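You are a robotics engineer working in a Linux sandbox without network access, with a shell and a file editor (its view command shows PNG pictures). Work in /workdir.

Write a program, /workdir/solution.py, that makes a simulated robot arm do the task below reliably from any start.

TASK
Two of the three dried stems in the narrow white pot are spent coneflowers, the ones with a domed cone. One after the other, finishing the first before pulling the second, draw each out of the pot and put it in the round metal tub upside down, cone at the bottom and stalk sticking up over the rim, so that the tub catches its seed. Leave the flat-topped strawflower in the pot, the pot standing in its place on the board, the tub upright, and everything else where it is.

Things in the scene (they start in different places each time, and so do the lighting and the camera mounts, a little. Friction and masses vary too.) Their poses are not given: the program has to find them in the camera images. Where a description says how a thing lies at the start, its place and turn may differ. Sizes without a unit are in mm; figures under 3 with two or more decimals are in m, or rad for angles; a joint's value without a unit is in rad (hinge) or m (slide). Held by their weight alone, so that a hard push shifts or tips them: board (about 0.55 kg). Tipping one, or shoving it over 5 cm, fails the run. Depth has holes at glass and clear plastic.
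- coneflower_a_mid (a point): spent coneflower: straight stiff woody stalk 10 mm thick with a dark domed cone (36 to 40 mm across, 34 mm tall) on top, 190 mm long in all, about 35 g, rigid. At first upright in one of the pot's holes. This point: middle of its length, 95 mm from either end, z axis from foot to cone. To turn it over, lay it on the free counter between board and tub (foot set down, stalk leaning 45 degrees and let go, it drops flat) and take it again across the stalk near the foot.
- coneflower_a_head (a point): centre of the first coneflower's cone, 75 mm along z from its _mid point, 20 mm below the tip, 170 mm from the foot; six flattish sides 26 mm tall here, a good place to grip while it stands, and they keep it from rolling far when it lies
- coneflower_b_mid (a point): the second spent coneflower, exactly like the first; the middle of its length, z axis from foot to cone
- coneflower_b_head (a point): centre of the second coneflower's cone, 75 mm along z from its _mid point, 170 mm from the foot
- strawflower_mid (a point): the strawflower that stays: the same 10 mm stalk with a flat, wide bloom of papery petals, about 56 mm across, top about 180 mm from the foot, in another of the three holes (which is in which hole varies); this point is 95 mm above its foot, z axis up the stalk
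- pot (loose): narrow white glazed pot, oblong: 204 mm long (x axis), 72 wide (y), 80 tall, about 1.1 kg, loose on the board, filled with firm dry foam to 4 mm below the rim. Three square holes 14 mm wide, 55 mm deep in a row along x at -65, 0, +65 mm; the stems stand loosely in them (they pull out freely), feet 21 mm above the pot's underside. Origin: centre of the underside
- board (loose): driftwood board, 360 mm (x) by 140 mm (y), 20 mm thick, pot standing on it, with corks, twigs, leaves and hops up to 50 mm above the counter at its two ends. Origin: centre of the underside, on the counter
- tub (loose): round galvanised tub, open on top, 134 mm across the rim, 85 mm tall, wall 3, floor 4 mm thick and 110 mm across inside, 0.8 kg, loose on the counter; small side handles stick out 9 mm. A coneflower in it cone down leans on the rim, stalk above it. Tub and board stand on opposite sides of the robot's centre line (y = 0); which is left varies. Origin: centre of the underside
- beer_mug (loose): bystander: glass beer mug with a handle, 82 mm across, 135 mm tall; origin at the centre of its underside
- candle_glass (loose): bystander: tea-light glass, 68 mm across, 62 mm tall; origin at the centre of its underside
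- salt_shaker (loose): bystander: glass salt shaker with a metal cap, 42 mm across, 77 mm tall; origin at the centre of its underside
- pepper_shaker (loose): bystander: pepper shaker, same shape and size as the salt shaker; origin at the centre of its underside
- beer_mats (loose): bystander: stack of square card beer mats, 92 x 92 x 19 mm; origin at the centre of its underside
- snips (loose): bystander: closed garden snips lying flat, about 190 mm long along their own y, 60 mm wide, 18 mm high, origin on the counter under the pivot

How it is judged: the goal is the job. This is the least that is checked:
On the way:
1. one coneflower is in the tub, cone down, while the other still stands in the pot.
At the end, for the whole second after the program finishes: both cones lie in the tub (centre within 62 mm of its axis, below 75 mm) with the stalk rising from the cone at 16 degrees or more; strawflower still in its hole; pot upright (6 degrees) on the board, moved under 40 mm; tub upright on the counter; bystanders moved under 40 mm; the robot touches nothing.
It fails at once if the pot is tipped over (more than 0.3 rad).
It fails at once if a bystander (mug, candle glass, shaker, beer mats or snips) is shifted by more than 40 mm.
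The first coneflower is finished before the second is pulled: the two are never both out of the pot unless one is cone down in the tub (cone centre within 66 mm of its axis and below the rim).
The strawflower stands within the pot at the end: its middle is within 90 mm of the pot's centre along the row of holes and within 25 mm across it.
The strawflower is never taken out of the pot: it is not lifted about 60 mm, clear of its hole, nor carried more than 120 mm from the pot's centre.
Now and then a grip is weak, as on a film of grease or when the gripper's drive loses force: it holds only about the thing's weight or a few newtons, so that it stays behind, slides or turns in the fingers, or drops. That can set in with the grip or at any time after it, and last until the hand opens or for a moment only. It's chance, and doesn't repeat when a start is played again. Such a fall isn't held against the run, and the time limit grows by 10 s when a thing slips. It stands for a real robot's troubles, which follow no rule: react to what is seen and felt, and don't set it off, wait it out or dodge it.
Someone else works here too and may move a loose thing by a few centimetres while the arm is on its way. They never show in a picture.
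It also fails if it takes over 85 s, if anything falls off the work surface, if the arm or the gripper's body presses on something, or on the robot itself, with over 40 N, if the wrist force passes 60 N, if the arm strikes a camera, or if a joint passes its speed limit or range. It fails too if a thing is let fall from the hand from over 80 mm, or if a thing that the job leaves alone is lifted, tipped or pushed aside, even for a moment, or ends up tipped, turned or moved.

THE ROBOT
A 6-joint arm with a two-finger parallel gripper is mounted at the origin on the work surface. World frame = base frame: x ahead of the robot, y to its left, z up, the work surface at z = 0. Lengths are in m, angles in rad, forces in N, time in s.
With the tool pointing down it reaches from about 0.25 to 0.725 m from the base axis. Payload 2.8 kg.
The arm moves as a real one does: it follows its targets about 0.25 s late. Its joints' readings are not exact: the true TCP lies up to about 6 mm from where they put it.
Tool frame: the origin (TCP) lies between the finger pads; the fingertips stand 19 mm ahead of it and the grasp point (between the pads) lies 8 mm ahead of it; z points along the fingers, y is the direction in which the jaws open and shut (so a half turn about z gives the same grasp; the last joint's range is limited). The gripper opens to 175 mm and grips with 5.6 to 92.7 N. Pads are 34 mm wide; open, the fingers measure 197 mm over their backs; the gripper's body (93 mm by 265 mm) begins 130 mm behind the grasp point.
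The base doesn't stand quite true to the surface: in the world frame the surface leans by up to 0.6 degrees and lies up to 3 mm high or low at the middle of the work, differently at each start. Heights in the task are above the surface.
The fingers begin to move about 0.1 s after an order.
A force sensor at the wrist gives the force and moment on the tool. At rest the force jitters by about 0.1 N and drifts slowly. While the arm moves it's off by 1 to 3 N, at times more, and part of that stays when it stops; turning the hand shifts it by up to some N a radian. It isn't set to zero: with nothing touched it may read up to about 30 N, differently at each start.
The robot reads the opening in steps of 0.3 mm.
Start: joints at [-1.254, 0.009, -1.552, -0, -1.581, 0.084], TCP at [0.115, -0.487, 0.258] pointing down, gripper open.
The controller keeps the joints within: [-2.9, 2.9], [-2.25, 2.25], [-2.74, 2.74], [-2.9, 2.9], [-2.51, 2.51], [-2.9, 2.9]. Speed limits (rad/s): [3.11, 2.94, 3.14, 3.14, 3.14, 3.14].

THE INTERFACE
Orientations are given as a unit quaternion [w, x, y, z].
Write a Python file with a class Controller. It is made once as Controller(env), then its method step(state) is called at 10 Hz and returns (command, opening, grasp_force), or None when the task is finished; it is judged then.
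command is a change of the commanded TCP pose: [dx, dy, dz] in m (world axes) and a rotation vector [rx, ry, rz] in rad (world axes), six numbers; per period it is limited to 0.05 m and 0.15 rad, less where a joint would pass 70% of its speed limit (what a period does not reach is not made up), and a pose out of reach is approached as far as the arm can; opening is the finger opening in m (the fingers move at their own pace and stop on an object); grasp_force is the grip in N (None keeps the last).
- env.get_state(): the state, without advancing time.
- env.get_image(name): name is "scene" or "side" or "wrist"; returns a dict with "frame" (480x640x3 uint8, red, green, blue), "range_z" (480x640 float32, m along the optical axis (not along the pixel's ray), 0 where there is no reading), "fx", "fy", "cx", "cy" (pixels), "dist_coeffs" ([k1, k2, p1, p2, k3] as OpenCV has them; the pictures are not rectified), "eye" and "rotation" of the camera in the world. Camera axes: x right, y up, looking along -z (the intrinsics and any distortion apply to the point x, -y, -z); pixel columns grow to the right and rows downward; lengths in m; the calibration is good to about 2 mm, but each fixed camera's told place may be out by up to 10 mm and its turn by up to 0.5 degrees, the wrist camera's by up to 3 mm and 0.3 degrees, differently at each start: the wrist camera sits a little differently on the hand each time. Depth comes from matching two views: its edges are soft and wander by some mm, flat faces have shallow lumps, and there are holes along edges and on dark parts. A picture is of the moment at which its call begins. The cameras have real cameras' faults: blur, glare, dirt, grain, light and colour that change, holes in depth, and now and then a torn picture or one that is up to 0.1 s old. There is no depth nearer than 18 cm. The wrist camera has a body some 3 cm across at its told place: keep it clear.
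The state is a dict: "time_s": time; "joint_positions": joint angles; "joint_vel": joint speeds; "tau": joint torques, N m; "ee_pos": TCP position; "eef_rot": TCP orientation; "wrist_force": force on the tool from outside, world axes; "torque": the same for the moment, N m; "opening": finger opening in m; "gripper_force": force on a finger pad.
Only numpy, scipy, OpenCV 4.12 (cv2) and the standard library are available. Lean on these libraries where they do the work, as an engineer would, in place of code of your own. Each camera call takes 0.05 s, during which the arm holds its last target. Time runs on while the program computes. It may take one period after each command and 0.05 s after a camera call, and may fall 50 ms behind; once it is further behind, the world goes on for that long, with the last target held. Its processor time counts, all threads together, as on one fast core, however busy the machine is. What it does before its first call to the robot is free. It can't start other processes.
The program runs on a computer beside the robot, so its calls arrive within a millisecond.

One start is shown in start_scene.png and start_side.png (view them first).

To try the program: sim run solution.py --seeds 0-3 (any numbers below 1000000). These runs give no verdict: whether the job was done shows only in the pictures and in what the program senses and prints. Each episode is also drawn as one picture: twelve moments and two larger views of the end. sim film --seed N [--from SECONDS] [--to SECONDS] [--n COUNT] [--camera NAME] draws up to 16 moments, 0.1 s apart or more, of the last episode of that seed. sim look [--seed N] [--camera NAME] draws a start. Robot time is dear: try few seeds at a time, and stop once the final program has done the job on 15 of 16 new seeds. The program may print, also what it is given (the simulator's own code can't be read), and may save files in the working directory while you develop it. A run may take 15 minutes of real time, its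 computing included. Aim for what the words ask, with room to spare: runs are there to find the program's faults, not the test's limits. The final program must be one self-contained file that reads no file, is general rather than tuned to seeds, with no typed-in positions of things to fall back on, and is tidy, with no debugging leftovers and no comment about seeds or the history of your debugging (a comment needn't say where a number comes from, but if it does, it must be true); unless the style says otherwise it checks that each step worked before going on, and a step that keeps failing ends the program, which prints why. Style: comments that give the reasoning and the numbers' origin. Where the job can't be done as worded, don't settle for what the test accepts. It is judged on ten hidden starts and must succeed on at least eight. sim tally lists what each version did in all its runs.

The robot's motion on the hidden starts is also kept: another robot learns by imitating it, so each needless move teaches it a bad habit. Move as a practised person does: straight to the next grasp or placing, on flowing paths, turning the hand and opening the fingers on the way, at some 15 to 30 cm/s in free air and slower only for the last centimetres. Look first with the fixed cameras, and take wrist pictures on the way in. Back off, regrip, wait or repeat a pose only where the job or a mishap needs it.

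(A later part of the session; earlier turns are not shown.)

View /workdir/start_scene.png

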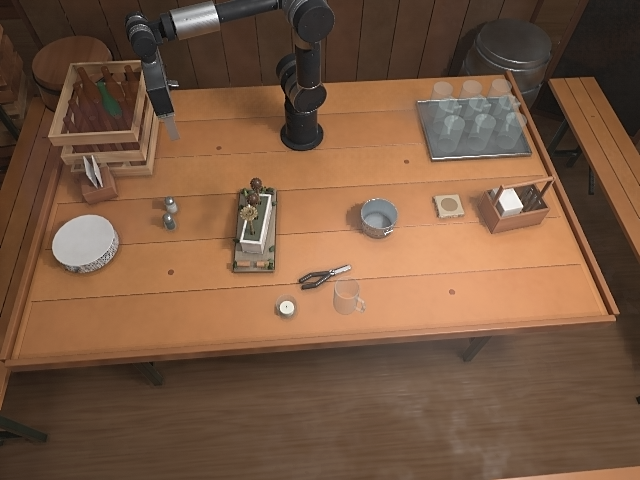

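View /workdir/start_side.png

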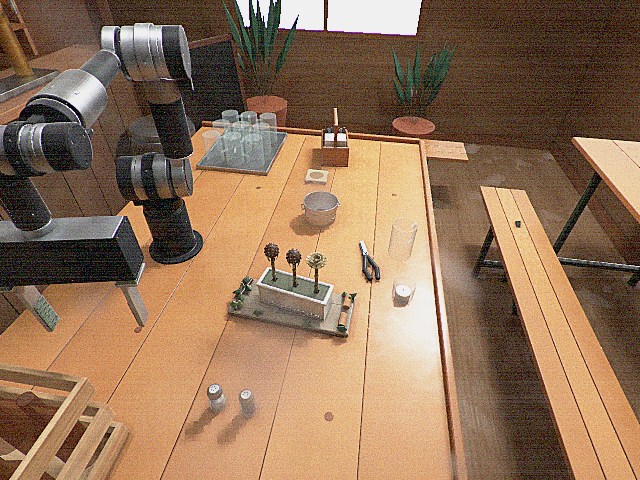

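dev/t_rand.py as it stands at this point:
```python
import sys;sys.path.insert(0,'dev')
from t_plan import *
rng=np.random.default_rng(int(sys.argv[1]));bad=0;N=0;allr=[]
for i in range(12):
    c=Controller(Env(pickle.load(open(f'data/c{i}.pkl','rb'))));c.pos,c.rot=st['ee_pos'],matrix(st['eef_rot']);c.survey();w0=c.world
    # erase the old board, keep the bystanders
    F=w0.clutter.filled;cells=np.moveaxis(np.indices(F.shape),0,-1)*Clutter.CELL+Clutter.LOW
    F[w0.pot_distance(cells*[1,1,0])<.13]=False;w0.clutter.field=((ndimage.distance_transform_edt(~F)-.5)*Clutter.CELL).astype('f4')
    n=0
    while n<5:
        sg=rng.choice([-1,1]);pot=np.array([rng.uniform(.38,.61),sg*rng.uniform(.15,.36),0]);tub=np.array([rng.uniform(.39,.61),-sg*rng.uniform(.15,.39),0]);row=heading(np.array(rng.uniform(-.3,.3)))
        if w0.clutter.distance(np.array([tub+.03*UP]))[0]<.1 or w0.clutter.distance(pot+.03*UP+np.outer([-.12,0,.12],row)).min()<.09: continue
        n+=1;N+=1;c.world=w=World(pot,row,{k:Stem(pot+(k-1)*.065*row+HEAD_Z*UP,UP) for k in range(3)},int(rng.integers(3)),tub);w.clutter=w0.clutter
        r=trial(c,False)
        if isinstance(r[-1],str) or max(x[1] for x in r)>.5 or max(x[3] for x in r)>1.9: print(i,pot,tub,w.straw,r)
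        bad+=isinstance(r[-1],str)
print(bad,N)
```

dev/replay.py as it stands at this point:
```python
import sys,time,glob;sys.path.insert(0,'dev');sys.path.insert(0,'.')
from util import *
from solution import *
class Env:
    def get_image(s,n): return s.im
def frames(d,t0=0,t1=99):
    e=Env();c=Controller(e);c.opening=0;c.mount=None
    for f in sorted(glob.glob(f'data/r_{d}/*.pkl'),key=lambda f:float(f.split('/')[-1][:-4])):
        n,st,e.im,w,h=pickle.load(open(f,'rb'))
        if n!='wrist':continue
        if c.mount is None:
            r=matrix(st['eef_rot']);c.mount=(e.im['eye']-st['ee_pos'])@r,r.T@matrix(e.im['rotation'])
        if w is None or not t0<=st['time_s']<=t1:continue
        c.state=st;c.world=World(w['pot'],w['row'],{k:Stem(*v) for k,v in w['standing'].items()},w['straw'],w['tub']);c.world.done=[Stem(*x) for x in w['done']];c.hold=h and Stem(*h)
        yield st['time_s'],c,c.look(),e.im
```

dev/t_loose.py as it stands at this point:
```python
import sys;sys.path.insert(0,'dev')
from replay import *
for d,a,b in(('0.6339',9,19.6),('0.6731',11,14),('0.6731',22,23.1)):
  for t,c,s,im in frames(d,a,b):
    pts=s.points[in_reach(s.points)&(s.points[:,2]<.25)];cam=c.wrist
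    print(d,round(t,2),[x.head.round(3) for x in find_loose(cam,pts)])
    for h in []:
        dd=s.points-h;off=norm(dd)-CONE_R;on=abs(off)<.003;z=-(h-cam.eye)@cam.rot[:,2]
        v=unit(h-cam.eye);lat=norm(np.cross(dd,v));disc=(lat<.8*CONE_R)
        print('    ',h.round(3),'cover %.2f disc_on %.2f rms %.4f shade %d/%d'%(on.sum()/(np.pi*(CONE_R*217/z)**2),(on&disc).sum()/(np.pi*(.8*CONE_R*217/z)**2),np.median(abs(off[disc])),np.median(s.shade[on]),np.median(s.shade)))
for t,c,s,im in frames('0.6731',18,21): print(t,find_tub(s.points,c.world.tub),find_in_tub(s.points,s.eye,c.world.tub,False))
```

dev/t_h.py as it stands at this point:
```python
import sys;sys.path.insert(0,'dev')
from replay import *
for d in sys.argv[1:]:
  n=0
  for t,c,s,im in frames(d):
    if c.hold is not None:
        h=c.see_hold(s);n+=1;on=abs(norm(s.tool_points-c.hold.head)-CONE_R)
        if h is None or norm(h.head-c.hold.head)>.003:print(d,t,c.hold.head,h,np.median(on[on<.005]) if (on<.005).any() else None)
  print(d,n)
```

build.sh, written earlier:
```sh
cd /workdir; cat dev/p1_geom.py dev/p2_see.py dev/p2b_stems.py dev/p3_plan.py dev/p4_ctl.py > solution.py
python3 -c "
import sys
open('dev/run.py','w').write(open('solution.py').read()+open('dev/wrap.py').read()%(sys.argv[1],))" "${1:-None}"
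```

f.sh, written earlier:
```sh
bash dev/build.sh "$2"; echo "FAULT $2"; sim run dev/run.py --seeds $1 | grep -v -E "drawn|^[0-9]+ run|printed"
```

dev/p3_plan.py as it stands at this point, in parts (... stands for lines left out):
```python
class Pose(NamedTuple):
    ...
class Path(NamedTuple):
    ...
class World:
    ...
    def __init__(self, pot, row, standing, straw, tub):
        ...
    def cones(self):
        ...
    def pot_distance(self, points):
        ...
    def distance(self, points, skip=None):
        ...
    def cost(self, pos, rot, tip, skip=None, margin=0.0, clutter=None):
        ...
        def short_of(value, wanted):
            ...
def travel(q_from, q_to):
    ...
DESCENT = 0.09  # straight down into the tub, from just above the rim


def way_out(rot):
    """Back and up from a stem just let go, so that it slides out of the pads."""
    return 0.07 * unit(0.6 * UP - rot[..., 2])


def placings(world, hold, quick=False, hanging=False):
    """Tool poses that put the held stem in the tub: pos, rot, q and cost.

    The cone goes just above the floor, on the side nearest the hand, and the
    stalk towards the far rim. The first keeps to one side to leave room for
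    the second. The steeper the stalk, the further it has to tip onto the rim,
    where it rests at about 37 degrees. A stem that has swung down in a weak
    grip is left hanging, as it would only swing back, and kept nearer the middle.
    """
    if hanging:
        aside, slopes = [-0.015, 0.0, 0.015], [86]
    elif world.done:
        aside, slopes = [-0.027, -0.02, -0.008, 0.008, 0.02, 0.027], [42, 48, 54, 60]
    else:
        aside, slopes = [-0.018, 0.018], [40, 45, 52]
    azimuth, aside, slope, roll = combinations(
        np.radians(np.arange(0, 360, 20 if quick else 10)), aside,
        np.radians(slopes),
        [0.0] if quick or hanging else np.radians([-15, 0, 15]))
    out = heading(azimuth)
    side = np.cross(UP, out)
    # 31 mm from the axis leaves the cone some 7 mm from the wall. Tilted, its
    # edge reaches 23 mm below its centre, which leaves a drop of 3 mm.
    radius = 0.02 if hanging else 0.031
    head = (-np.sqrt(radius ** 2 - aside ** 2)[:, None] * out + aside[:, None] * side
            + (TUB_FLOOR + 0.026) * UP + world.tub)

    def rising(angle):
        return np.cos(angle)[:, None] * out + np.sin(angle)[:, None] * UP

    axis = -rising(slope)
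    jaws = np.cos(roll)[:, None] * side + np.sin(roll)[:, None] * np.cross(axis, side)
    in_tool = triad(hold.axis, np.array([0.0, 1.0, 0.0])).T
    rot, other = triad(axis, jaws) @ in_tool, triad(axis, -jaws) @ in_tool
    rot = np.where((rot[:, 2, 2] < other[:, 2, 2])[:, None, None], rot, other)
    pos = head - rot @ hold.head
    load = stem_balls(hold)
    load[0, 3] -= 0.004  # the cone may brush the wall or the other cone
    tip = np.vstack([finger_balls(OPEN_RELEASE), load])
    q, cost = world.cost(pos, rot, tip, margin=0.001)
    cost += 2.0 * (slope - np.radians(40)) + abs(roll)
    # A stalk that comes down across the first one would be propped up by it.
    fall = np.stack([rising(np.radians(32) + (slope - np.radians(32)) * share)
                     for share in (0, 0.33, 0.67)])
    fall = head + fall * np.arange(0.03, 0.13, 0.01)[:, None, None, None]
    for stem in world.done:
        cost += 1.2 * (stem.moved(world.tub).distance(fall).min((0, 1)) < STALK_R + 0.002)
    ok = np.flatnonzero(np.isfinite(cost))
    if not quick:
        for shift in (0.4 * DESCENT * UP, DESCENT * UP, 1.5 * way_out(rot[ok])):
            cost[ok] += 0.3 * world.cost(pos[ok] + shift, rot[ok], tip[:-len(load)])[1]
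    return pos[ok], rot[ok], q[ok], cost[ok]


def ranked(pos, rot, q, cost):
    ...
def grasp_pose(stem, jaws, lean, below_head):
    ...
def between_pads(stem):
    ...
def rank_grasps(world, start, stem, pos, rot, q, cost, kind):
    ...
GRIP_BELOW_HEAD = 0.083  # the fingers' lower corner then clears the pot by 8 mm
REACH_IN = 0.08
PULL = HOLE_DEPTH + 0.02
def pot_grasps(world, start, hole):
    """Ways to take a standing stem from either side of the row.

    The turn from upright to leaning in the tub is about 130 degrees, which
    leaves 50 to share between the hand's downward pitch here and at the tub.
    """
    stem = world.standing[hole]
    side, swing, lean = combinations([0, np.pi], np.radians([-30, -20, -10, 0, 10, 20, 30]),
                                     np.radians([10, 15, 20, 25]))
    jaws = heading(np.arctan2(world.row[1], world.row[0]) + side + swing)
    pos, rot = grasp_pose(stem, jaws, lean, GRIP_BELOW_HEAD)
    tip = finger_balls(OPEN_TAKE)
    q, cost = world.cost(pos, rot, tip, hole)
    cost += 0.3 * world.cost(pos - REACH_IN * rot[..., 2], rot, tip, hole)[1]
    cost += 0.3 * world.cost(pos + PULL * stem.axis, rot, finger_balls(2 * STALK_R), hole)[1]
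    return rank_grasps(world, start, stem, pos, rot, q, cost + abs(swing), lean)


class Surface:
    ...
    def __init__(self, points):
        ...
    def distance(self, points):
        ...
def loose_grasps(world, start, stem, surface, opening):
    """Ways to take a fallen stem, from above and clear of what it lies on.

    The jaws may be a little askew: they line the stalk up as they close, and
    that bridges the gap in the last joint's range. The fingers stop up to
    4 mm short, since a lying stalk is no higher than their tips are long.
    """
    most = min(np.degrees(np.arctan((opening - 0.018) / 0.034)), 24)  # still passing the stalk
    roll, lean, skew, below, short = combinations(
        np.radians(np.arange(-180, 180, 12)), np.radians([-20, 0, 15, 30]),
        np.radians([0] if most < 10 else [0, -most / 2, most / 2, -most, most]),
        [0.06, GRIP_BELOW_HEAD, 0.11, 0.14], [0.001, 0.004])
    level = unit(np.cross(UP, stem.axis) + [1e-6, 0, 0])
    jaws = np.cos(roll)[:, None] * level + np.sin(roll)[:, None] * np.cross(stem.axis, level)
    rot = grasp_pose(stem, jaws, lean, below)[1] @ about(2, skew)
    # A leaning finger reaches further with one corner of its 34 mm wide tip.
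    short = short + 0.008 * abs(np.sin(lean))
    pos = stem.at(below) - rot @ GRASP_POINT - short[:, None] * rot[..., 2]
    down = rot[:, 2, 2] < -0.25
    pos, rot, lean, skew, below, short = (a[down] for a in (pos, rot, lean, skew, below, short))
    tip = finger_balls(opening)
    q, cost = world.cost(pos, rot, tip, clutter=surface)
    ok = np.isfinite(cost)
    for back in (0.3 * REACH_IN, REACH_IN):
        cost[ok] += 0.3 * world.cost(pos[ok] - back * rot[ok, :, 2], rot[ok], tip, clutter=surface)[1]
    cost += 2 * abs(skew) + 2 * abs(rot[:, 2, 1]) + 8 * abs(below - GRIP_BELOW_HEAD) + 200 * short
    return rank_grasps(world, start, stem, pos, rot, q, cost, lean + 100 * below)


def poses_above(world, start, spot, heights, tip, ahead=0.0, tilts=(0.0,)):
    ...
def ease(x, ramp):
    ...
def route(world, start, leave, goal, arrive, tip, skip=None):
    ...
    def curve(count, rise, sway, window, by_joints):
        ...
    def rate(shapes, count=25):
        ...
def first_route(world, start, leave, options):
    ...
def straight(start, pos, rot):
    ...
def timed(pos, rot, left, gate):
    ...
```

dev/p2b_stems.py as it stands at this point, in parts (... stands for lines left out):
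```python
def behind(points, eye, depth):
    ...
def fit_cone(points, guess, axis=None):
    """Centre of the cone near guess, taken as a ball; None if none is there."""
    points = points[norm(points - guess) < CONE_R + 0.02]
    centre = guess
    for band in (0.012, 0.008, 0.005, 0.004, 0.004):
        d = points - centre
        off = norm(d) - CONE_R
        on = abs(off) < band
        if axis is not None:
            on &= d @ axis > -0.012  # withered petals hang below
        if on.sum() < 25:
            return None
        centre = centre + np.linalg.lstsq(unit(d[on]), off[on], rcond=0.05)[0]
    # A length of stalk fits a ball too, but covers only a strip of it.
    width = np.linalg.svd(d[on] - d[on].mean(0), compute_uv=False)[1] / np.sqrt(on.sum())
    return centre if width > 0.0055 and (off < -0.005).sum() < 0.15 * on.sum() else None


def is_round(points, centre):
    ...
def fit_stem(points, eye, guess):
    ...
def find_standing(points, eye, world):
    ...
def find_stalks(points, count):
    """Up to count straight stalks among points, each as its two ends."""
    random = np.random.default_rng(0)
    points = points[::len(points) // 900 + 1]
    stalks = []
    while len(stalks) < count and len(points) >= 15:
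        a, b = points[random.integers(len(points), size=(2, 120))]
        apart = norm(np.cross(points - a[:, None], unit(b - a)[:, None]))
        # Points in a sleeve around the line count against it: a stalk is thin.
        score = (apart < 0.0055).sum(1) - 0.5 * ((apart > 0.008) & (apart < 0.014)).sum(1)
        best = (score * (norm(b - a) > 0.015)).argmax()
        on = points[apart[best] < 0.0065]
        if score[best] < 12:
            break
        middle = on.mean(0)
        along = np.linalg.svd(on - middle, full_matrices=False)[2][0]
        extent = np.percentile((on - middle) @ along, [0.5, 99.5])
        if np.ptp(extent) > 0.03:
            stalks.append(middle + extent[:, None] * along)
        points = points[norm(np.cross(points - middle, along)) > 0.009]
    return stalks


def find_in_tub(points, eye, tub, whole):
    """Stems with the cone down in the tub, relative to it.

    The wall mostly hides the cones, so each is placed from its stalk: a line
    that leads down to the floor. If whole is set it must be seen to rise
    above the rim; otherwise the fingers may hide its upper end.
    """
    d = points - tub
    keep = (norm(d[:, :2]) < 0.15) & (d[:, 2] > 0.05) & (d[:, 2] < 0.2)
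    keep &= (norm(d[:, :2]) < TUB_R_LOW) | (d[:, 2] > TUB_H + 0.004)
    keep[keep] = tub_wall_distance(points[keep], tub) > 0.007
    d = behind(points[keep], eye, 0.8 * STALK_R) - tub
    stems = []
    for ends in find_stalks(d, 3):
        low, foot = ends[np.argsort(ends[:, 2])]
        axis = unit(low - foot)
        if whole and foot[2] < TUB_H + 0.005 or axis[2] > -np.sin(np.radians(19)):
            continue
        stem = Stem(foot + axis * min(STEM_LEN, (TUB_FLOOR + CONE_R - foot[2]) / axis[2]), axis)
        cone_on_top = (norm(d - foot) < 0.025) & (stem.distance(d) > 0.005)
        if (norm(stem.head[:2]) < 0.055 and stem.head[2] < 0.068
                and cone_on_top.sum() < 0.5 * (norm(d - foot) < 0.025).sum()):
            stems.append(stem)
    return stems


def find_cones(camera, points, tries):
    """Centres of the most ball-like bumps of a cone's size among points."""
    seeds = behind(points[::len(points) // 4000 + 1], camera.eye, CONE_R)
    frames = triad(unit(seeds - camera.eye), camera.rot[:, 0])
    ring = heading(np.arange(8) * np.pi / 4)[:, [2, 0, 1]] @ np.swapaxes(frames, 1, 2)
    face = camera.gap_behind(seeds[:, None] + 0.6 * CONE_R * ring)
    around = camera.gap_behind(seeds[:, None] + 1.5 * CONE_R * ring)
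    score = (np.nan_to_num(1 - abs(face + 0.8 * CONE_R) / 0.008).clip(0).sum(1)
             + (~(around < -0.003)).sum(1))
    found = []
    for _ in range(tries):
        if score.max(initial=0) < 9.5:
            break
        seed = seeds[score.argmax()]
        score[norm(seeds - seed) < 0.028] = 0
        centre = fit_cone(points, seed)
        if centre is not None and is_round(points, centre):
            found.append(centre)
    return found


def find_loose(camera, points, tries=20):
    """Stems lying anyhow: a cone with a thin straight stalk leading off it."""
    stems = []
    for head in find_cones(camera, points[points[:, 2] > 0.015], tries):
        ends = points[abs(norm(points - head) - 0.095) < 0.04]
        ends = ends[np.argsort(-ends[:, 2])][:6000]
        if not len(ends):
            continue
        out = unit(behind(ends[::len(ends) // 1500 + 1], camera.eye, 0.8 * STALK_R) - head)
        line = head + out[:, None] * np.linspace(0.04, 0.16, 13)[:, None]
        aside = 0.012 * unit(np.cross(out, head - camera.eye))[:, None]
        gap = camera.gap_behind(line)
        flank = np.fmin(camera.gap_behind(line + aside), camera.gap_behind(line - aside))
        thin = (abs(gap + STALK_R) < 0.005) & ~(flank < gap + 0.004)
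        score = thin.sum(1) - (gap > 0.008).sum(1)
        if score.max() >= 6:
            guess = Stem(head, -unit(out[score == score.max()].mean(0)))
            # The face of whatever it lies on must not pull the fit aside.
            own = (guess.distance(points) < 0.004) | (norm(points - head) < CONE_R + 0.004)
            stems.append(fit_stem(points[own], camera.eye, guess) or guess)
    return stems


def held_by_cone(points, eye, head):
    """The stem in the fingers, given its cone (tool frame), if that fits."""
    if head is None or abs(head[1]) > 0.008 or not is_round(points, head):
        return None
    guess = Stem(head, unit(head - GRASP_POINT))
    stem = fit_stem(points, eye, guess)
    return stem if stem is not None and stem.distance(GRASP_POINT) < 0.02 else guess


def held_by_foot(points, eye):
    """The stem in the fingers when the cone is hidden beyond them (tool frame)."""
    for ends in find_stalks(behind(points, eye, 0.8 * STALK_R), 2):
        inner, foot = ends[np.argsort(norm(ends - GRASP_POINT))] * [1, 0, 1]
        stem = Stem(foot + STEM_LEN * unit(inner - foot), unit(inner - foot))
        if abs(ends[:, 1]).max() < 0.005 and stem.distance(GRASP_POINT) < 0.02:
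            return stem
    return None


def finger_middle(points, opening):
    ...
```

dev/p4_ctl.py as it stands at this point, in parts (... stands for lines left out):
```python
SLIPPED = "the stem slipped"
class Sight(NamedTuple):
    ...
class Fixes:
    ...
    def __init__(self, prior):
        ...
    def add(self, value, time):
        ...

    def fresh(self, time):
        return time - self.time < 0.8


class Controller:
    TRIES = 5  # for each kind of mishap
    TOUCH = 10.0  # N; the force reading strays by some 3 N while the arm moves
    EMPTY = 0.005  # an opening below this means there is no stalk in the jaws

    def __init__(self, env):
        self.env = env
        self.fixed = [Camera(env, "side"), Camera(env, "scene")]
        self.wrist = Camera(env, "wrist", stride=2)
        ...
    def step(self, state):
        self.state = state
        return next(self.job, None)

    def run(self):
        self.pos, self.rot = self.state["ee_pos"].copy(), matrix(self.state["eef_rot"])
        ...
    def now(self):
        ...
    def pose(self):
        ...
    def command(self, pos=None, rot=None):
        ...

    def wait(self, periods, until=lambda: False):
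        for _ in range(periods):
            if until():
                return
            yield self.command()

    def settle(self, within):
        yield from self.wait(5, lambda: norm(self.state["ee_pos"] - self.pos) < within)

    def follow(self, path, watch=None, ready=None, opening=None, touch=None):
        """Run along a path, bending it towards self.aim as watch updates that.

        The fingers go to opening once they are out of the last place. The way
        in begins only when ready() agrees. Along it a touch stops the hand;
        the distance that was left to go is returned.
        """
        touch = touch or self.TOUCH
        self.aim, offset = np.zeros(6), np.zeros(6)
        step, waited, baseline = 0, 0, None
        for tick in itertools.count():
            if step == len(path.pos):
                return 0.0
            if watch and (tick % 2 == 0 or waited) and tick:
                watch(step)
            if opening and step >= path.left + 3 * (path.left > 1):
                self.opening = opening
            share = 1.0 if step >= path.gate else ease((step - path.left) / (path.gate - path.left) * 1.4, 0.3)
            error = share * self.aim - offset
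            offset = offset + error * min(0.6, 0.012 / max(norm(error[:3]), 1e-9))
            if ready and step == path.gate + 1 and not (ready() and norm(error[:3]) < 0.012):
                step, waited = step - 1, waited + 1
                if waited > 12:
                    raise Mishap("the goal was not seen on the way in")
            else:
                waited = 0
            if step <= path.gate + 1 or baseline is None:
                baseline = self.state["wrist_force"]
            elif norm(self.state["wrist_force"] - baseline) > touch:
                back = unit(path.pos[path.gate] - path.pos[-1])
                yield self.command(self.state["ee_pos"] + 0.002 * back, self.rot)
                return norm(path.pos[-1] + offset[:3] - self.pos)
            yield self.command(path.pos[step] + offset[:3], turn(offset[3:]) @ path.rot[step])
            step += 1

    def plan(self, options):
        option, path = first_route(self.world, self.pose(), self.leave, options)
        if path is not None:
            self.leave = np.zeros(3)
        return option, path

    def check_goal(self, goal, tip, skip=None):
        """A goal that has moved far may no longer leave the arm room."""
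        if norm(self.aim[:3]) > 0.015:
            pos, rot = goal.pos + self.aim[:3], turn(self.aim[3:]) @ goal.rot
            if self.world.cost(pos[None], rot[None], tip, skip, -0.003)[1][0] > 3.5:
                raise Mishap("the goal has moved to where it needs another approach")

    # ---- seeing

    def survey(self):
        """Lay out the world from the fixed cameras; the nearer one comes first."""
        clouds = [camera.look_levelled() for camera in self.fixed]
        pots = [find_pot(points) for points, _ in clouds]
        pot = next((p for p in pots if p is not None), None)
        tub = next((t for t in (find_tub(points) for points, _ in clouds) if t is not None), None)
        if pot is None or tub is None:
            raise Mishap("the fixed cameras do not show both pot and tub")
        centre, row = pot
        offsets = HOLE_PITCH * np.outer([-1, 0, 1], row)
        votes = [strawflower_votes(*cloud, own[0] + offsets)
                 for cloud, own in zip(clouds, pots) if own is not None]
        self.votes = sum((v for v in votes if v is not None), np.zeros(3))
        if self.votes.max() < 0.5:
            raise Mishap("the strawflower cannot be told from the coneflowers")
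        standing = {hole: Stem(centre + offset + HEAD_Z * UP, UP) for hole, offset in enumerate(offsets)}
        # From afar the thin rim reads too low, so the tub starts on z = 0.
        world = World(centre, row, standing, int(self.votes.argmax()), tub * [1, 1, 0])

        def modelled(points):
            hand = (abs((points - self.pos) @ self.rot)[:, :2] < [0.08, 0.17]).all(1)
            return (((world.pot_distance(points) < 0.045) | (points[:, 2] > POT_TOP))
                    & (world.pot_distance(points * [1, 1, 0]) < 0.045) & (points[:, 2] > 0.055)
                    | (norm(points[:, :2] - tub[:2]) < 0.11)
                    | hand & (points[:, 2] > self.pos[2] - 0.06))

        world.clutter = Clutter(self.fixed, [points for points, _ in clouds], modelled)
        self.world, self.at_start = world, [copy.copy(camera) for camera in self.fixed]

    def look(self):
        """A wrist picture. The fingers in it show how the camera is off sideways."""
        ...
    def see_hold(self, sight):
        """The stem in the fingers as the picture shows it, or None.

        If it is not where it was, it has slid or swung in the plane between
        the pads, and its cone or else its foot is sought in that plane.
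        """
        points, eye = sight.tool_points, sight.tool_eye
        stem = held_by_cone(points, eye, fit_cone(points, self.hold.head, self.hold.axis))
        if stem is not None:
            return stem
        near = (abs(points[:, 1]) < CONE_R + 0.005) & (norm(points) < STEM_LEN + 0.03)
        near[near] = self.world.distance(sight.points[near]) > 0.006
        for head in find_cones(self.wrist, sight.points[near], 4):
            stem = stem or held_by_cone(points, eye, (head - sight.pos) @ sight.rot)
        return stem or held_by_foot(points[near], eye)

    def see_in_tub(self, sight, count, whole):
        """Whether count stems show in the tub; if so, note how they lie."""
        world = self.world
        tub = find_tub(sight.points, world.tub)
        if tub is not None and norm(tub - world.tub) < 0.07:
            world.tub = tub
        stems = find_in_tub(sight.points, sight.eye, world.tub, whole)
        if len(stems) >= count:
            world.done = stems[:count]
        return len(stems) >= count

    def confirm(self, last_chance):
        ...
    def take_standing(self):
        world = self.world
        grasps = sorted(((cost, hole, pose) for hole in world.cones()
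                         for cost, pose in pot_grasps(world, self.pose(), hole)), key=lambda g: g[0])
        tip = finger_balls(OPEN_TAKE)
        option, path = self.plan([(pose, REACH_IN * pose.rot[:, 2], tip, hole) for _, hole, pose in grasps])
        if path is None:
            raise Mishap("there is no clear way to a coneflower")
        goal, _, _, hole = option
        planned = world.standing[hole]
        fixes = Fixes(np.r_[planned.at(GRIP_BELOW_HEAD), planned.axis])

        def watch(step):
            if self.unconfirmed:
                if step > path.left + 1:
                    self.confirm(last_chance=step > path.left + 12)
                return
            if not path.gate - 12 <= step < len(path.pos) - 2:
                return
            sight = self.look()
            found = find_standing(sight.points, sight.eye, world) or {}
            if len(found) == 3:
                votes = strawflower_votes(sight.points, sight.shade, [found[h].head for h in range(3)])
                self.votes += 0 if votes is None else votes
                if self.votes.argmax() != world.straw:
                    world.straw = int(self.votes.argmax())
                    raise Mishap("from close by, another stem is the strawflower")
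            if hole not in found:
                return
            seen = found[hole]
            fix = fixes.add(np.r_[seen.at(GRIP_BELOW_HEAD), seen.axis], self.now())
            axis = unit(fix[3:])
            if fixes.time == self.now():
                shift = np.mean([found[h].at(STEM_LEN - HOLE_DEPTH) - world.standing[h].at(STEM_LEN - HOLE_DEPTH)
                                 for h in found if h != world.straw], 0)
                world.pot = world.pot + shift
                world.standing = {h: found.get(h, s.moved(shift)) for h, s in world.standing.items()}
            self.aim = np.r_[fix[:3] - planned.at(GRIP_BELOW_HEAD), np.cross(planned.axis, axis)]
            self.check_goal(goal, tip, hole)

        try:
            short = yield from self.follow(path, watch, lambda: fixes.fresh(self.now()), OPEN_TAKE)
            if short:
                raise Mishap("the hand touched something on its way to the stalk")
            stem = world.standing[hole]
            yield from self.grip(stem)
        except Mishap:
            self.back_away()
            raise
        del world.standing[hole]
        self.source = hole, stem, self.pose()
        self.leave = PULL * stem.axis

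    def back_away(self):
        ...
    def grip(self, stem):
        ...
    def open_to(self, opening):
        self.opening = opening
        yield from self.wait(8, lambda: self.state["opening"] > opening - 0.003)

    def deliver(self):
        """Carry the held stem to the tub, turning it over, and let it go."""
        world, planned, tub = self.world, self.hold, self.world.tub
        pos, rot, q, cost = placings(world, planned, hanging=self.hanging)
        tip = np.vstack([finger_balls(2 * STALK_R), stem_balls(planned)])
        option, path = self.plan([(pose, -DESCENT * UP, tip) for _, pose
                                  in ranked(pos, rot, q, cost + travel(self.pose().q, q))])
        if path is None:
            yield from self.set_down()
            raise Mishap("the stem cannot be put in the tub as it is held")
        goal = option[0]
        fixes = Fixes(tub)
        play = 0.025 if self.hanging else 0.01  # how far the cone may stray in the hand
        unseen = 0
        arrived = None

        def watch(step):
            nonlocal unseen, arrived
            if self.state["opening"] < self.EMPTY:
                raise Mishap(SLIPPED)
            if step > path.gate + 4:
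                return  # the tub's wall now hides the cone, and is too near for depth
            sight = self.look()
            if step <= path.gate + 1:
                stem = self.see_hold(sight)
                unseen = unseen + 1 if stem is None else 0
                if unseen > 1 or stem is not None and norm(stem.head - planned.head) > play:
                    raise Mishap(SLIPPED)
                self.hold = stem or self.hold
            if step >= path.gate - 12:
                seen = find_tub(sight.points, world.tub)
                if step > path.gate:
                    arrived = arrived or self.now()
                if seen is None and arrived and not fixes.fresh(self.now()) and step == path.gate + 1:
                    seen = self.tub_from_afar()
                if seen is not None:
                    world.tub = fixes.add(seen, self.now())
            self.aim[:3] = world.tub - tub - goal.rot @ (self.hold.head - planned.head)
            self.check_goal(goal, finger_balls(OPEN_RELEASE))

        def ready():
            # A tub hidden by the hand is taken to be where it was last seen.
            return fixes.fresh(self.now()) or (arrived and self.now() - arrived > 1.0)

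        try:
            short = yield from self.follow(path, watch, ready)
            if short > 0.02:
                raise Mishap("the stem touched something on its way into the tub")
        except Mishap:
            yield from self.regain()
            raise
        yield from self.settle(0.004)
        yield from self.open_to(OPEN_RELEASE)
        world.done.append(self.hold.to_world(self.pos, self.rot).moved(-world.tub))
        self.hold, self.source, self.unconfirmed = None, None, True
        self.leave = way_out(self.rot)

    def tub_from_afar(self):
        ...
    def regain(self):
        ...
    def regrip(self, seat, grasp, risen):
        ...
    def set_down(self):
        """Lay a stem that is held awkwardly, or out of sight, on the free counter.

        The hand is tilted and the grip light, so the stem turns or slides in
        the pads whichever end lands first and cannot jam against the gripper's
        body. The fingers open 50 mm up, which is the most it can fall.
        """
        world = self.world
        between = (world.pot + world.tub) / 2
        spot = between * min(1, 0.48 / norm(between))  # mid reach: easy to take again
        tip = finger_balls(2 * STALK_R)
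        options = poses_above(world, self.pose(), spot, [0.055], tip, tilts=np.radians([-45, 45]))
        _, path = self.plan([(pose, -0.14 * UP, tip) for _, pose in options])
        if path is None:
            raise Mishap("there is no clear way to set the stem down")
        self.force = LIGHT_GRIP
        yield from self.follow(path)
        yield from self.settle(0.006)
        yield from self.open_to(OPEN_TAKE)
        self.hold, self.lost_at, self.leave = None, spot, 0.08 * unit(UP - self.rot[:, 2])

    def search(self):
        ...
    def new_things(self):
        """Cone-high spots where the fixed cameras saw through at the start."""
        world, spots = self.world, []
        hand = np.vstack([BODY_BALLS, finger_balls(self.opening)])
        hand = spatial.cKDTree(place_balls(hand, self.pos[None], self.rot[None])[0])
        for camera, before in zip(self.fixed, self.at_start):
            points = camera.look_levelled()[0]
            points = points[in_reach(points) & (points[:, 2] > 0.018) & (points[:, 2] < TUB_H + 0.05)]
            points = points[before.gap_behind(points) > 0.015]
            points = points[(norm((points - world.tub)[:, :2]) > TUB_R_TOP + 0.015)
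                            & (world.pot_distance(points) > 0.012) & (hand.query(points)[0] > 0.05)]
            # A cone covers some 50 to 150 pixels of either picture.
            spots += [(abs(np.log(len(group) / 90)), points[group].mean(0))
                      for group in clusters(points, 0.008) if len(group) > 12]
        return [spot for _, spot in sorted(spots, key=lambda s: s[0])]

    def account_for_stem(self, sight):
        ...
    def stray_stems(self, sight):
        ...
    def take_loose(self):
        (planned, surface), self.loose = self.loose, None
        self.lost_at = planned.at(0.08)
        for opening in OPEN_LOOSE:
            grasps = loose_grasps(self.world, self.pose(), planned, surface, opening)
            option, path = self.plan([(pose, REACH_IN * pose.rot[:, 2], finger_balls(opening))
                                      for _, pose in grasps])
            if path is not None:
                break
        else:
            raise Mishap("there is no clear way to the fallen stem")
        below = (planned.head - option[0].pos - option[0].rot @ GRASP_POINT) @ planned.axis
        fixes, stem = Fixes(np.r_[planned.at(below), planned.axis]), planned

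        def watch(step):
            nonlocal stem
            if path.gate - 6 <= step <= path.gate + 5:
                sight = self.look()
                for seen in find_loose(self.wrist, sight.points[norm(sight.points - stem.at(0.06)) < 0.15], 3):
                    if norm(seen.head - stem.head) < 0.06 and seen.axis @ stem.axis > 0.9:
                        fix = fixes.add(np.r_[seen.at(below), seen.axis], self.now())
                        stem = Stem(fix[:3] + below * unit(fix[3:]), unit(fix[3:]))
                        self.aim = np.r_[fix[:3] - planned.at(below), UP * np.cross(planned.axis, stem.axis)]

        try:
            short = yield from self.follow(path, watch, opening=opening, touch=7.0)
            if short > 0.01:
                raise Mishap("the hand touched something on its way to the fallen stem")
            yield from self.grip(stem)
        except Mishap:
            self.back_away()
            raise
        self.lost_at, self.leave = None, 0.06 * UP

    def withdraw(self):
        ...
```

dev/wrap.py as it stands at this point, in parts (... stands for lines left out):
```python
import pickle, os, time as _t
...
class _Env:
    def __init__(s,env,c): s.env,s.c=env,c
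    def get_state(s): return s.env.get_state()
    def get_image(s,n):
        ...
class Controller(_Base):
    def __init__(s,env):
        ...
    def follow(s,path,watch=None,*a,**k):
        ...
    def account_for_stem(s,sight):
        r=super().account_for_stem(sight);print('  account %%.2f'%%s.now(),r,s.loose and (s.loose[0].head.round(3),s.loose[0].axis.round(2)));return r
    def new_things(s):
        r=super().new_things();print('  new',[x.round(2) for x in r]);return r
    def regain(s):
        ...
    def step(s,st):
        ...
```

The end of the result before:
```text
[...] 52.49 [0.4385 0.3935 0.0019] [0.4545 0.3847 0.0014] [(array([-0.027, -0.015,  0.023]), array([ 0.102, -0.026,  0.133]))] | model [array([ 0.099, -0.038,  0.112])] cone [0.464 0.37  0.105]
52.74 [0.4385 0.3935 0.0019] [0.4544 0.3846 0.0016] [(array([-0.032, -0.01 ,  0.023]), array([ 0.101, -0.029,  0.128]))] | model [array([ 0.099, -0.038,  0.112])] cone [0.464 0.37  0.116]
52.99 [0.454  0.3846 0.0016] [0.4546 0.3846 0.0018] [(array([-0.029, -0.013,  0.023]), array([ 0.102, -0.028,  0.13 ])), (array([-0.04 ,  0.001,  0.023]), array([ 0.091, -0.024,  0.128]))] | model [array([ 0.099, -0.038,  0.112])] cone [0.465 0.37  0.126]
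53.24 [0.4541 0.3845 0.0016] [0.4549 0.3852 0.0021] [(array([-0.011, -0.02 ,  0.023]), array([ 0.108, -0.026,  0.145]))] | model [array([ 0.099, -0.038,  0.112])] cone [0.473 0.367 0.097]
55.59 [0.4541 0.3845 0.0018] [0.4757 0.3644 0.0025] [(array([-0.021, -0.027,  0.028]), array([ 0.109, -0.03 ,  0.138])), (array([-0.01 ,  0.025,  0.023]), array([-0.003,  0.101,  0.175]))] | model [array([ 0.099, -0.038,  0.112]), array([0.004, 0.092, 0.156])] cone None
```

```bash
cd /workdir; python3 - <<'E'
def rep(a,b):
    global s
    assert s.count(a)>=1,a
    s=s.replace(a,b)
s=open('dev/p3_plan.py').read()
rep('''    load = stem_balls(hold)
    load[0, 3] -= 0.004  # the cone may brush the wall or the other cone
    tip = np.vstack([finger_balls(OPEN_RELEASE), load])
''','''    tip = placing_balls(hold)
''')
rep('''        for shift in (0.4 * DESCENT * UP, DESCENT * UP, 1.5 * way_out(rot[ok])):
            cost[ok] += 0.3 * world.cost(pos[ok] + shift, rot[ok], tip[:-len(load)])[1]
''','''        cost[ok] += 0.3 * world.cost(pos[ok] + 1.5 * way_out(rot[ok]), rot[ok],
                                     finger_balls(OPEN_RELEASE))[1]
        for height in DESCENT * np.array([0.25, 0.5, 0.75, 1]):
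            ok = np.flatnonzero(np.isfinite(cost))
            cost[ok] += 0.2 * world.cost(pos[ok] + height * UP, rot[ok], tip)[1]
''')
rep('''def placings(''','''def placing_balls(hold):
    load = stem_balls(hold)
    load[0, 3] -= 0.004  # the cone may brush the wall or the other cone
    return np.vstack([finger_balls(OPEN_RELEASE), load])


def placings(''')
rep("[0.06, GRIP_BELOW_HEAD, 0.11, 0.14]","[0.065, GRIP_BELOW_HEAD, 0.105, 0.125]")
open('dev/p3_plan.py','w').write(s)

s=open('dev/p2b_stems.py').read()
rep('''def held_by_cone(points, eye, head):
    """The stem in the fingers, given its cone (tool frame), if that fits."""
    if head is None or abs(head[1]) > 0.008 or not is_round(points, head):
        return None
''','''def held_by_cone(points, eye, head, expected):
    """The stem in the fingers, given its cone (tool frame), if that fits."""
    if head is None or abs(head[1]) > 0.008:
        return None
    if norm(head - expected) > 0.005 and not is_round(points, head):
        return None
''')
rep('''        if abs(ends[:, 1]).max() < 0.005 and stem.distance(GRASP_POINT) < 0.02:
''','''        if abs(ends[:, 1]).max() < 0.005 and stem.distance(GRASP_POINT) < 0.02 and has_bare_foot(points, stem, foot):
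''')
rep('''        cone_on_top = (norm(d - foot) < 0.025) & (stem.distance(d) > 0.005)
        if (norm(stem.head[:2]) < 0.055 and stem.head[2] < 0.068
                and cone_on_top.sum() < 0.5 * (norm(d - foot) < 0.025).sum()):
''','''        if norm(stem.head[:2]) < 0.055 and stem.head[2] < 0.068 and (not whole or has_bare_foot(d, stem, foot)):
''')
rep('''def find_in_tub(''','''def has_bare_foot(points, stem, foot):
    """Whether the stalk ends at foot, rather than running into a cone."""
    around = points[norm(points - foot) < 0.022]
    return (stem.distance(around) > 0.005).sum() < 0.5 * len(around)


def find_in_tub(''')
rep("        if centre is not None and is_round(points, centre):\n","        if centre is not None:\n")
rep('''        if score.max() >= 6:
            guess = Stem(head, -unit(out[score == score.max()].mean(0)))
''','''        guess = Stem(head, -unit(out[score == score.max()].mean(0)))
        # A stem can come to rest standing on its cone. Seen from above, the
        # petals then spoil the ball, but the whole stalk stands free.
        on_end = guess.axis[2] < -0.8 and head[2] < 0.06 and score.max() >= 9
        if on_end or score.max() >= 6 and is_round(points, head):
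''')
open('dev/p2b_stems.py','w').write(s)

s=open('dev/p4_ctl.py').read()
rep("fit_cone(points, self.hold.head, self.hold.axis))","fit_cone(points, *self.hold), self.hold.head)")
rep("(head - sight.pos) @ sight.rot)","(head - sight.pos) @ sight.rot, self.hold.head)")
a=s.index('    def settle');b=s.index('    def plan(')
s=s[:a]+'''    def follow(self, path, watch=None, ready=None, opening=None, within=0.004):
        """Run along a path, bending it towards self.aim as watch updates that.

        The fingers go to opening once they are out of the last place. The way
        in begins only when ready() agrees, and ends when the lagging arm is
        within the given distance of the goal. Along it a touch stops the
        hand; the distance that was then left to go is returned.
        """
        self.aim, offset = np.zeros(6), np.zeros(6)
        step, waited, baseline = 0, 0, self.state["wrist_force"]
        last = len(path.pos) - 1
        for tick in itertools.count():
            if watch and tick and (tick % 2 == 0 or waited):
                watch(step)
            if opening and step >= path.left + 3 * (path.left > 1):
                self.opening = opening
            share = ease(1.4 * (step - path.left) / max(path.gate - path.left, 1), 0.3)
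            error = share * self.aim - offset
            offset = offset + error * min(0.6, 0.012 / max(norm(error[:3]), 1e-9))
            if ready and step == path.gate + 1 and not (ready() and norm(error[:3]) < 0.012):
                step, waited = step - 1, waited + 1
                if waited > 12:
                    raise Mishap("the goal was not seen on the way in")
            else:
                waited = 0
            if step <= path.gate + 1:
                baseline = self.state["wrist_force"]
            elif norm(self.state["wrist_force"] - baseline) > self.TOUCH:
                back = unit(path.pos[path.gate] - path.pos[last])
                yield self.command(self.state["ee_pos"] + 0.002 * back, self.rot)
                return norm(path.pos[last] + offset[:3] - self.pos)
            if step > last + 5 or step > last and norm(self.state["ee_pos"] - self.pos) < within:
                return 0.0
            at = min(step, last)
            yield self.command(path.pos[at] + offset[:3], turn(offset[3:]) @ path.rot[at])
            step += 1

'''+s[b:]
import re
s=re.sub(r" *yield from self.settle\(.*\n","",s)
rep("TOUCH = 10.0","TOUCH = 8.0")
rep("OPEN_TAKE)\n            if short:","OPEN_TAKE, self.CLOSE_FROM)\n            if short:")
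rep("opening=opening, touch=7.0)","opening=opening)")
rep("    EMPTY =","    CLOSE_FROM = 0.006  # the hand covers this much more before the pads meet\n    EMPTY =")
rep('''    def check_goal(self, goal, tip, skip=None):
        """A goal that has moved far may no longer leave the arm room."""
        if norm(self.aim[:3]) > 0.015:
            pos, rot = goal.pos + self.aim[:3], turn(self.aim[3:]) @ goal.rot
            if self.world.cost(pos[None], rot[None], tip, skip, -0.003)[1][0] > 3.5:
                raise Mishap("the goal has moved to where it needs another approach")
''','''    def check_goal(self, goal, arrive, tip, skip=None):
        """When things have moved, the way in may no longer be clear."""
        pos = goal.pos + self.aim[:3] - np.linspace(0, 1, 5)[:, None] * arrive
        rot = np.tile(turn(self.aim[3:]) @ goal.rot, (5, 1, 1))
        if np.isinf(self.world.cost(pos, rot, tip, skip, -0.004)[1]).any():
            raise Mishap("things have moved and the way in is blocked")
''')
rep("            self.check_goal(goal, tip, hole)\n","            if norm(self.aim[:3]) > 0.015:\n                self.check_goal(*option)\n")
rep("        goal, _, _, hole = option\n","        hole = option[3]\n")
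rep('''                if seen is not None:
                    world.tub = fixes.add(seen, self.now())
''','''                if seen is not None:
                    world.tub = fixes.add(seen, self.now())
                if world.done and fixes.time == self.now() and step <= path.gate + 1:
                    others = sight.points[self.hold.distance(sight.tool_points) > 0.02]
                    world.done = find_in_tub(others, sight.eye, world.tub, whole=True)[:1] or world.done
''')
rep('''            self.check_goal(goal, finger_balls(OPEN_RELEASE))
''','''            shifted = any(norm(now.at(0.12) - then.at(0.12)) > 0.012 for now, then in zip(world.done, done))
            if shifted or norm(self.aim[:3]) > 0.015:
                self.check_goal(goal, -DESCENT * UP, placing_balls(self.hold))
''')
rep("world, planned, tub = self.world, self.hold, self.world.tub\n","world = self.world\n        planned, tub, done = self.hold, world.tub, world.done\n")
rep("        self.opening = opening\n        yield from self.wait(8","        self.opening, self.force = opening, GRIP_FORCE\n        yield from self.wait(8")
rep("spot, [0.055], tip","spot, [0.075], tip");rep("-0.14 * UP","-0.12 * UP")
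rep("The fingers open 50 mm up, which is the most it can fall.","The pads open 70 mm up: room for the cone under them, and the most\n        that it can fall.")
rep("        self.world, self.at_start = world, [copy.copy(camera) for camera in self.fixed]\n","""        self.world, self.at_start = world, [copy.copy(camera) for camera in self.fixed]
        for camera in self.at_start:  # so that a wandering edge does not count as a change
            camera.depth = cv2.erode(camera.depth, np.ones((3, 3), np.uint8))
""")
rep("(points[:, 2] > 0.018) & (points[:, 2] < TUB_H + 0.05)]","(points[:, 2] > 0.018) & (points[:, 2] < 0.07)]\n            points = points[norm((points - self.lost_at)[:, :2]) < 0.55]")
rep("                points = points","                points = points") if False else None
open('dev/p4_ctl.py','w').write(s)
E
bash dev/build.sh; export OMP_NUM_THREADS=1 OPENBLAS_NUM_THREADS=1; for k in 1 2 3; do python3 dev/t_rand.py $k > data/rand$k.txt 2>&1 & done; wait; cat data/rand?.txt
cat > dev/t_loose.py <<'E'
import sys;sys.path.insert(0,'dev')
from replay import *
for d in sys.argv[1:]:
  for t,c,s,im in frames(d):
    if c.hold is None:
        r=c.stray_stems(s)
        if r or c.state['opening']>.14: print(d,t,round(c.state['opening'],2),[(x.head.round(3),x.axis.round(1)) for x in r])
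E
python3 dev/t_loose.py 0.6569 0.6748; python3 dev/t_h.py 0.6569 0.6748
```

```text
0 60
0 60
0 60
0.6569 13.4583 0.15 []
0.6569 13.6083 0.15 []
0.6569 19.0583 0.15 []
0.6569 19.2083 0.15 []
0.6569 23.1583 0.15 [(array([0.488, 0.102, 0.028]), array([ 0. ,  0.4, -0.9]))]
0.6569 23.3083 0.15 [(array([0.488, 0.102, 0.028]), array([ 0. ,  0.4, -0.9]))]
0.6569 25.6333 0.03 [(array([0.487, 0.107, 0.025]), array([ 0. ,  0.4, -0.9]))]
0.6569 25.8833 0.03 [(array([0.487, 0.108, 0.024]), array([ 0. ,  0.4, -0.9]))]
0.6569 26.1333 0.03 [(array([0.487, 0.103, 0.032]), array([ 0. ,  0.4, -0.9]))]
0.6569 26.3833 0.03 [(array([0.486, 0.108, 0.024]), array([ 0. ,  0.4, -0.9]))]
0.6569 26.6333 0.03 [(array([0.486, 0.108, 0.023]), array([ 0. ,  0.4, -0.9]))]
0.6569 26.8833 0.03 [(array([0.486, 0.108, 0.024]), array([ 0. ,  0.5, -0.9]))]
0.6569 35.6333 0.15 [(array([0.497, 0.183, 0.026]), array([0.2, 1. , 0.1]))]
0.6569 36.1917 0.09 [(array([0.497, 0.183, 0.026]), array([0.2, 1. , 0.1]))]
0.6569 36.4417 0.04 [(array([0.497, 0.183, 0.026]), array([0.2, 1. , 0.1]))]
0.6569 36.6917 0.03 [(array([0.496, 0.183, 0.026]), array([0.2, 1. , 0.1]))]
0.6569 36.9417 0.03 [(array([0.496, 0.184, 0.026]), array([0.2, 1. , 0.1]))]
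0.6748 14.6083 0.15 [(array([0.487, 0.018, 0.026]), array([-0.2,  0.4, -0.9]))]
0.6748 14.7583 0.15 [(array([0.487, 0.017, 0.027]), array([-0.2,  0.4, -0.9]))]
0.6748 17.4583 0.03 [(array([0.49 , 0.021, 0.025]), array([-0.2,  0.4, -0.9]))]
0.6748 17.7083 0.03 [(array([0.49 , 0.022, 0.024]), array([-0.2,  0.4, -0.9]))]
0.6748 17.9583 0.03 [(array([0.489, 0.022, 0.024]), array([-0.2,  0.4, -0.9]))]
0.6569 6.1083 [ 0.0781 -0.0004 -0.0198] Stem(head=array([ 0.0818, -0.0008,  0.0011]), axis=array([ 0.9948, -0.0076, -0.1014])) 0.0022219699198927564
0.6569 6.4583 [ 0.0781 -0.0004 -0.0198] None None
0.6569 6.6083 [ 0.0781 -0.0004 -0.0198] None None
0.6569 6.7583 [ 0.0781 -0.0004 -0.0198] Stem(head=array([ 0.0093, -0.0024,  0.1219]), axis=array([ 0.1065, -0.0028,  0.9943])) None
0.6569 6.9083 [ 0.0781 -0.0004 -0.0198] Stem(head=array([ 0.0683, -0.0019,  0.0959]), axis=array([ 0.6477, -0.0054,  0.7619])) None
0.6569 7.0583 [ 0.0781 -0.0004 -0.0198] None None
0.6569 7.2083 [ 0.0781 -0.0004 -0.0198] None None
0.6569 7.3583 [ 0.0781 -0.0004 -0.0198] None None
0.6569 7.5083 [ 0.0781 -0.0004 -0.0198] None None
0.6569 27.9333 [ 0.14   -0.      0.0053] Stem(head=array([ 0.1349, -0.0005,  0.0067]), axis=array([ 0.9999, -0.0037, -0.0095])) 0.0011943979938583878
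0.6569 38.7417 [ 0.0603 -0.0004  0.013 ] Stem(head=array([ 0.0604, -0.0008,  0.0198]), axis=array([ 0.9813, -0.0133,  0.1922])) 0.0028478933064709534
0.6569 63
0.6748 7.1583 [ 0.0794 -0.0003 -0.0128] Stem(head=array([0.0713, 0.0011, 0.0554]), axis=array([0.8456, 0.0078, 0.5337])) None
0.6748 7.5083 [ 0.0794 -0.0003 -0.0128] None None
0.6748 7.6583 [ 0.0794 -0.0003 -0.0128] Stem(head=array([0.0648, 0.0007, 0.0987]), axis=array([ 0.6038, -0.009 ,  0.7971])) None
0.6748 7.8083 [ 0.0794 -0.0003 -0.0128] Stem(head=array([0.0946, 0.0012, 0.0675]), axis=array([0.8563, 0.0017, 0.5165])) None
0.6748 7.9583 [ 0.0794 -0.0003 -0.0128] Stem(head=array([0.0456, 0.0007, 0.1137]), axis=array([ 0.4251, -0.0035,  0.9052])) None
0.6748 8.1083 [ 0.0794 -0.0003 -0.0128] None None
0.6748 8.2583 [ 0.0794 -0.0003 -0.0128] Stem(head=array([-0.0025,  0.0007,  0.1285]), axis=array([-0.0209,  0.006 ,  0.9998])) None
0.6748 8.4083 [ 0.0794 -0.0003 -0.0128] Stem(head=array([0.0296, 0.0007, 0.1215]), axis=array([ 0.2743, -0.0042,  0.9616])) None
0.6748 8.5583 [ 0.0794 -0.0003 -0.0128] Stem(head=array([0.0703, 0.0008, 0.1014]), axis=array([ 0.62  , -0.0094,  0.7846])) None
0.6748 19.7583 [0.06   0.     0.0077] Stem(head=array([0.0629, 0.0012, 0.0088]), axis=array([0.9997, 0.0195, 0.0121])) 0.0009712609909642584
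0.6748 20.0083 [ 0.0629 -0.0003  0.0088] Stem(head=array([0.0691, 0.0016, 0.0195]), axis=array([0.9919, 0.0138, 0.1261])) 0.0025793465527895673
0.6748 20.3583 [ 0.0629 -0.0003  0.0088] Stem(head=array([0.07  , 0.0015, 0.0557]), axis=array([0.8415, 0.0072, 0.5402])) 0.00446258173483452
0.6748 20.5083 [ 0.0629 -0.0003  0.0088] Stem(head=array([0.0933, 0.002 , 0.0419]), axis=array([0.9482, 0.0107, 0.3174])) 0.0023627946461966046
0.6748 20.6583 [ 0.0629 -0.0003  0.0088] Stem(head=array([0.0943, 0.0017, 0.0431]), axis=array([0.946 , 0.0105, 0.324 ])) 0.0026879467595410447
0.6748 21.0083 [0.0943 0.0001 0.0431] Stem(head=array([0.0929, 0.0014, 0.0482]), axis=array([ 0.9276, -0.0006,  0.3736])) 0.002473478762171768
0.6748 21.2583 [ 0.0929 -0.0002  0.0482] Stem(head=array([0.0839, 0.0014, 0.0446]), axis=array([0.9267, 0.0006, 0.3757])) 0.0021955099465137597
0.6748 21.7583 [ 0.084  -0.0002  0.0449] Stem(head=array([0.0831, 0.0014, 0.0477]), axis=array([ 0.9129, -0.0013,  0.4083])) 0.0022491739034504153
0.6748 31.2083 [ 0.0813 -0.0002 -0.0056] Stem(head=array([ 0.0802,  0.0014, -0.0028]), axis=array([ 0.9902, -0.0048, -0.1393])) 0.0021230288108640936
0.6748 55
```

```bash
cd /workdir; python3 - <<'E'
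def rep(a,b):
    global s
    assert s.count(a)>=1,a
    s=s.replace(a,b)
s=open('dev/p2b_stems.py').read()
rep('''        if norm(stem.head[:2]) < 0.055 and stem.head[2] < 0.068 and (not whole or has_bare_foot(d, stem, foot)):
''','''        inside = norm(stem.head[:2]) < 0.055 and stem.head[2] < 0.068
        another = all(norm(stem.head - other.head) > CONE_R for other in stems)
        if inside and another and (not whole or has_bare_foot(d, stem, foot)):
''')
open('dev/p2b_stems.py','w').write(s)
s=open('dev/p4_ctl.py').read()
rep('''        self.state = state
        return next''','''        self.state = state
        if self.now() > self.TIME_LIMIT:
            print("Giving up: out of time")
            return None
        return next''')
rep("    TOUCH =","    TIME_LIMIT = 83.0  # s; the task allows 85, and judges the second after the end\n    TOUCH =")
open('dev/p4_ctl.py','w').write(s)
s=open('dev/wrap.py').read()
rep("    def new_things(s):","""    def survey(s):
        super().survey();w=s.world
        for f in FAULT or []:
            if f[0]==0:
                d=np.array([f[1],f[2],0]);w.pot=w.pot+d;w.standing={h:x.moved(d) for h,x in w.standing.items()}
    def new_things(s):""")
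open('dev/wrap.py','w').write(s)
E
rm -rf data/r_*; bash dev/f.sh 12 "[(1,12,99,0.00997)]";  bash dev/f.sh 14 "[(0,0.04,0.015,0),(2,28,99,0.00997)]"; bash dev/f.sh 15 "[(0,-0.02,-0.035,0),(1,1,99,0.00999)]"
```

```text
FAULT [(1,12,99,0.00997)]
seed 12: ran (34.58 s, 0.28 s of it while the program computed)
  peaks (forces smoothed over 0.04 s; joint_speed as a share of its limit): {'wrist_N': 3.29, 'joint_speed': 0.4}
    /workdir/data/r_0.6569
      0.0-4.1 take_standing n 31 to [ 0.5   -0.238  0.137] az -106 pitch 20 aim [8. 4. 6.] short 0.000
      7.5-9.6 move n 18 to [0.476 0.064 0.075] az -100 pitch 45 aim [0. 0. 0.] short 0.000
      regain None hanging False
    10.0 s: the stem slipped
      new [array([0.51, 0.11, 0.03])]
      10.1-12.0 move n 17 to [0.54  0.166 0.26 ] az -115 pitch 90 aim [0. 0. 0.] short 0.000
      account 11.97 True (array([0.488, 0.103, 0.028]), array([-0.01,  0.43, -0.9 ]))
      12.0-16.3 take_loose n 37 to [0.487 0.06  0.139] az -89 pitch 26 aim [-2.  2. -5.] short 0.000
      16.6-20.1 deliver n 25 to [0.478 0.365 0.128] az -60 pitch 44 aim [9. 8. 4.] short 0.000
      20.3-25.6 take_standing n 47 to [ 0.625 -0.275  0.139] az -105 pitch 25 aim [ 0. -0. -1.] short 0.000
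      25.9-31.6 deliver n 45 to [0.447 0.412 0.097] az 10 pitch 17 aim [-5. -3. -0.] short 0.000
      31.8-33.1 move n 11 to [0.371 0.398 0.169] az 10 pitch 17 aim [0. 0. 0.] short 0.000
    Both coneflowers are in the tub, cone down.
      done [(array([0.006, 0.031, 0.027]), 37), (array([-0.024, -0.008,  0.027]), 36)] votes [ 0.  15.  -1.6] aside -0.0005
FAULT [(0,0.04,0.015,0),(2,28,99,0.00997)]
seed 14: ran (24.68 s, 0.18 s of it while the program computed)
  peaks (forces smoothed over 0.04 s; joint_speed as a share of its limit): {'wrist_N': 2.52, 'joint_speed': 0.5}
    /workdir/data/r_0.6350
      0.0-4.4 take_standing n 31 to [ 0.476 -0.254  0.131] az -77 pitch 15 aim [-39.  -5.   1.] short 0.000
      4.7-9.9 deliver n 41 to [0.624 0.165 0.104] az -20 pitch 23 aim [1. 8. 6.] short 0.000
      10.1-14.8 take_standing n 41 to [ 0.414 -0.268  0.131] az -87 pitch 15 aim [0. 0. 0.] short 0.000
      regain (array([ 0.08 , -0.001,  0.042]), array([ 0.93, -0.01,  0.37])) hanging True
    19.5 s: the stem slipped
      19.6-21.7 deliver n 16 to [0.605 0.211 0.126] az -30 pitch 26 aim [-3.  3.  1.] short 0.000
      21.9-23.2 move n 11 to [0.545 0.245 0.205] az -30 pitch 26 aim [0. 0. 0.] short 0.000
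    Both coneflowers are in the tub, cone down.
      done [(array([0.005, 0.01 , 0.023]), 48), (array([-0.03 , -0.015,  0.023]), 39)] votes [-0.  -1.7 14.2] aside 0.0004
FAULT [(0,-0.02,-0.035,0),(1,1,99,0.00999)]
seed 15: ran (23.54 s, 0.19 s of it while the program computed)
  peaks (forces smoothed over 0.04 s; joint_speed as a share of its limit): {'wrist_N': 5.14, 'joint_speed': 0.36}
    /workdir/data/r_0.6646
      0.0-4.5 take_standing n 36 to [0.529 0.2   0.13 ] az 79 pitch 10 aim [20. 28.  1.] short 0.000
      5.7-6.1 move n 3 to [0.529 0.2   0.175] az 79 pitch 9 aim [0. 0. 0.] short 0.000
      6.4-7.4 move n 8 to [0.529 0.2   0.13 ] az 79 pitch 9 aim [0. 0. 0.] short 0.000
      regain (array([ 0.082,  0.   , -0.006]), array([ 0.99,  0.  , -0.17])) hanging False
    7.7 s: the stem slipped
      7.8-12.0 deliver n 33 to [ 0.387 -0.243  0.1  ] az -130 pitch 28 aim [7. 3. 1.] short 0.000
      12.2-16.1 take_standing n 32 to [0.407 0.227 0.131] az 99 pitch 15 aim [1. 0. 0.] short 0.000
      16.4-20.6 deliver n 33 to [ 0.422 -0.265  0.099] az -120 pitch 27 aim [4. 6. 3.] short 0.000
      20.8-22.1 move n 11 to [ 0.455 -0.207  0.179] az -120 pitch 27 aim [0. 0. 0.] short 0.000
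    Both coneflowers are in the tub, cone down.
      done [(array([0.033, 0.003, 0.025]), 44), (array([-0.009,  0.033,  0.023]), 38)] votes [-0.6 13.1 -2. ] aside -0.0028
```

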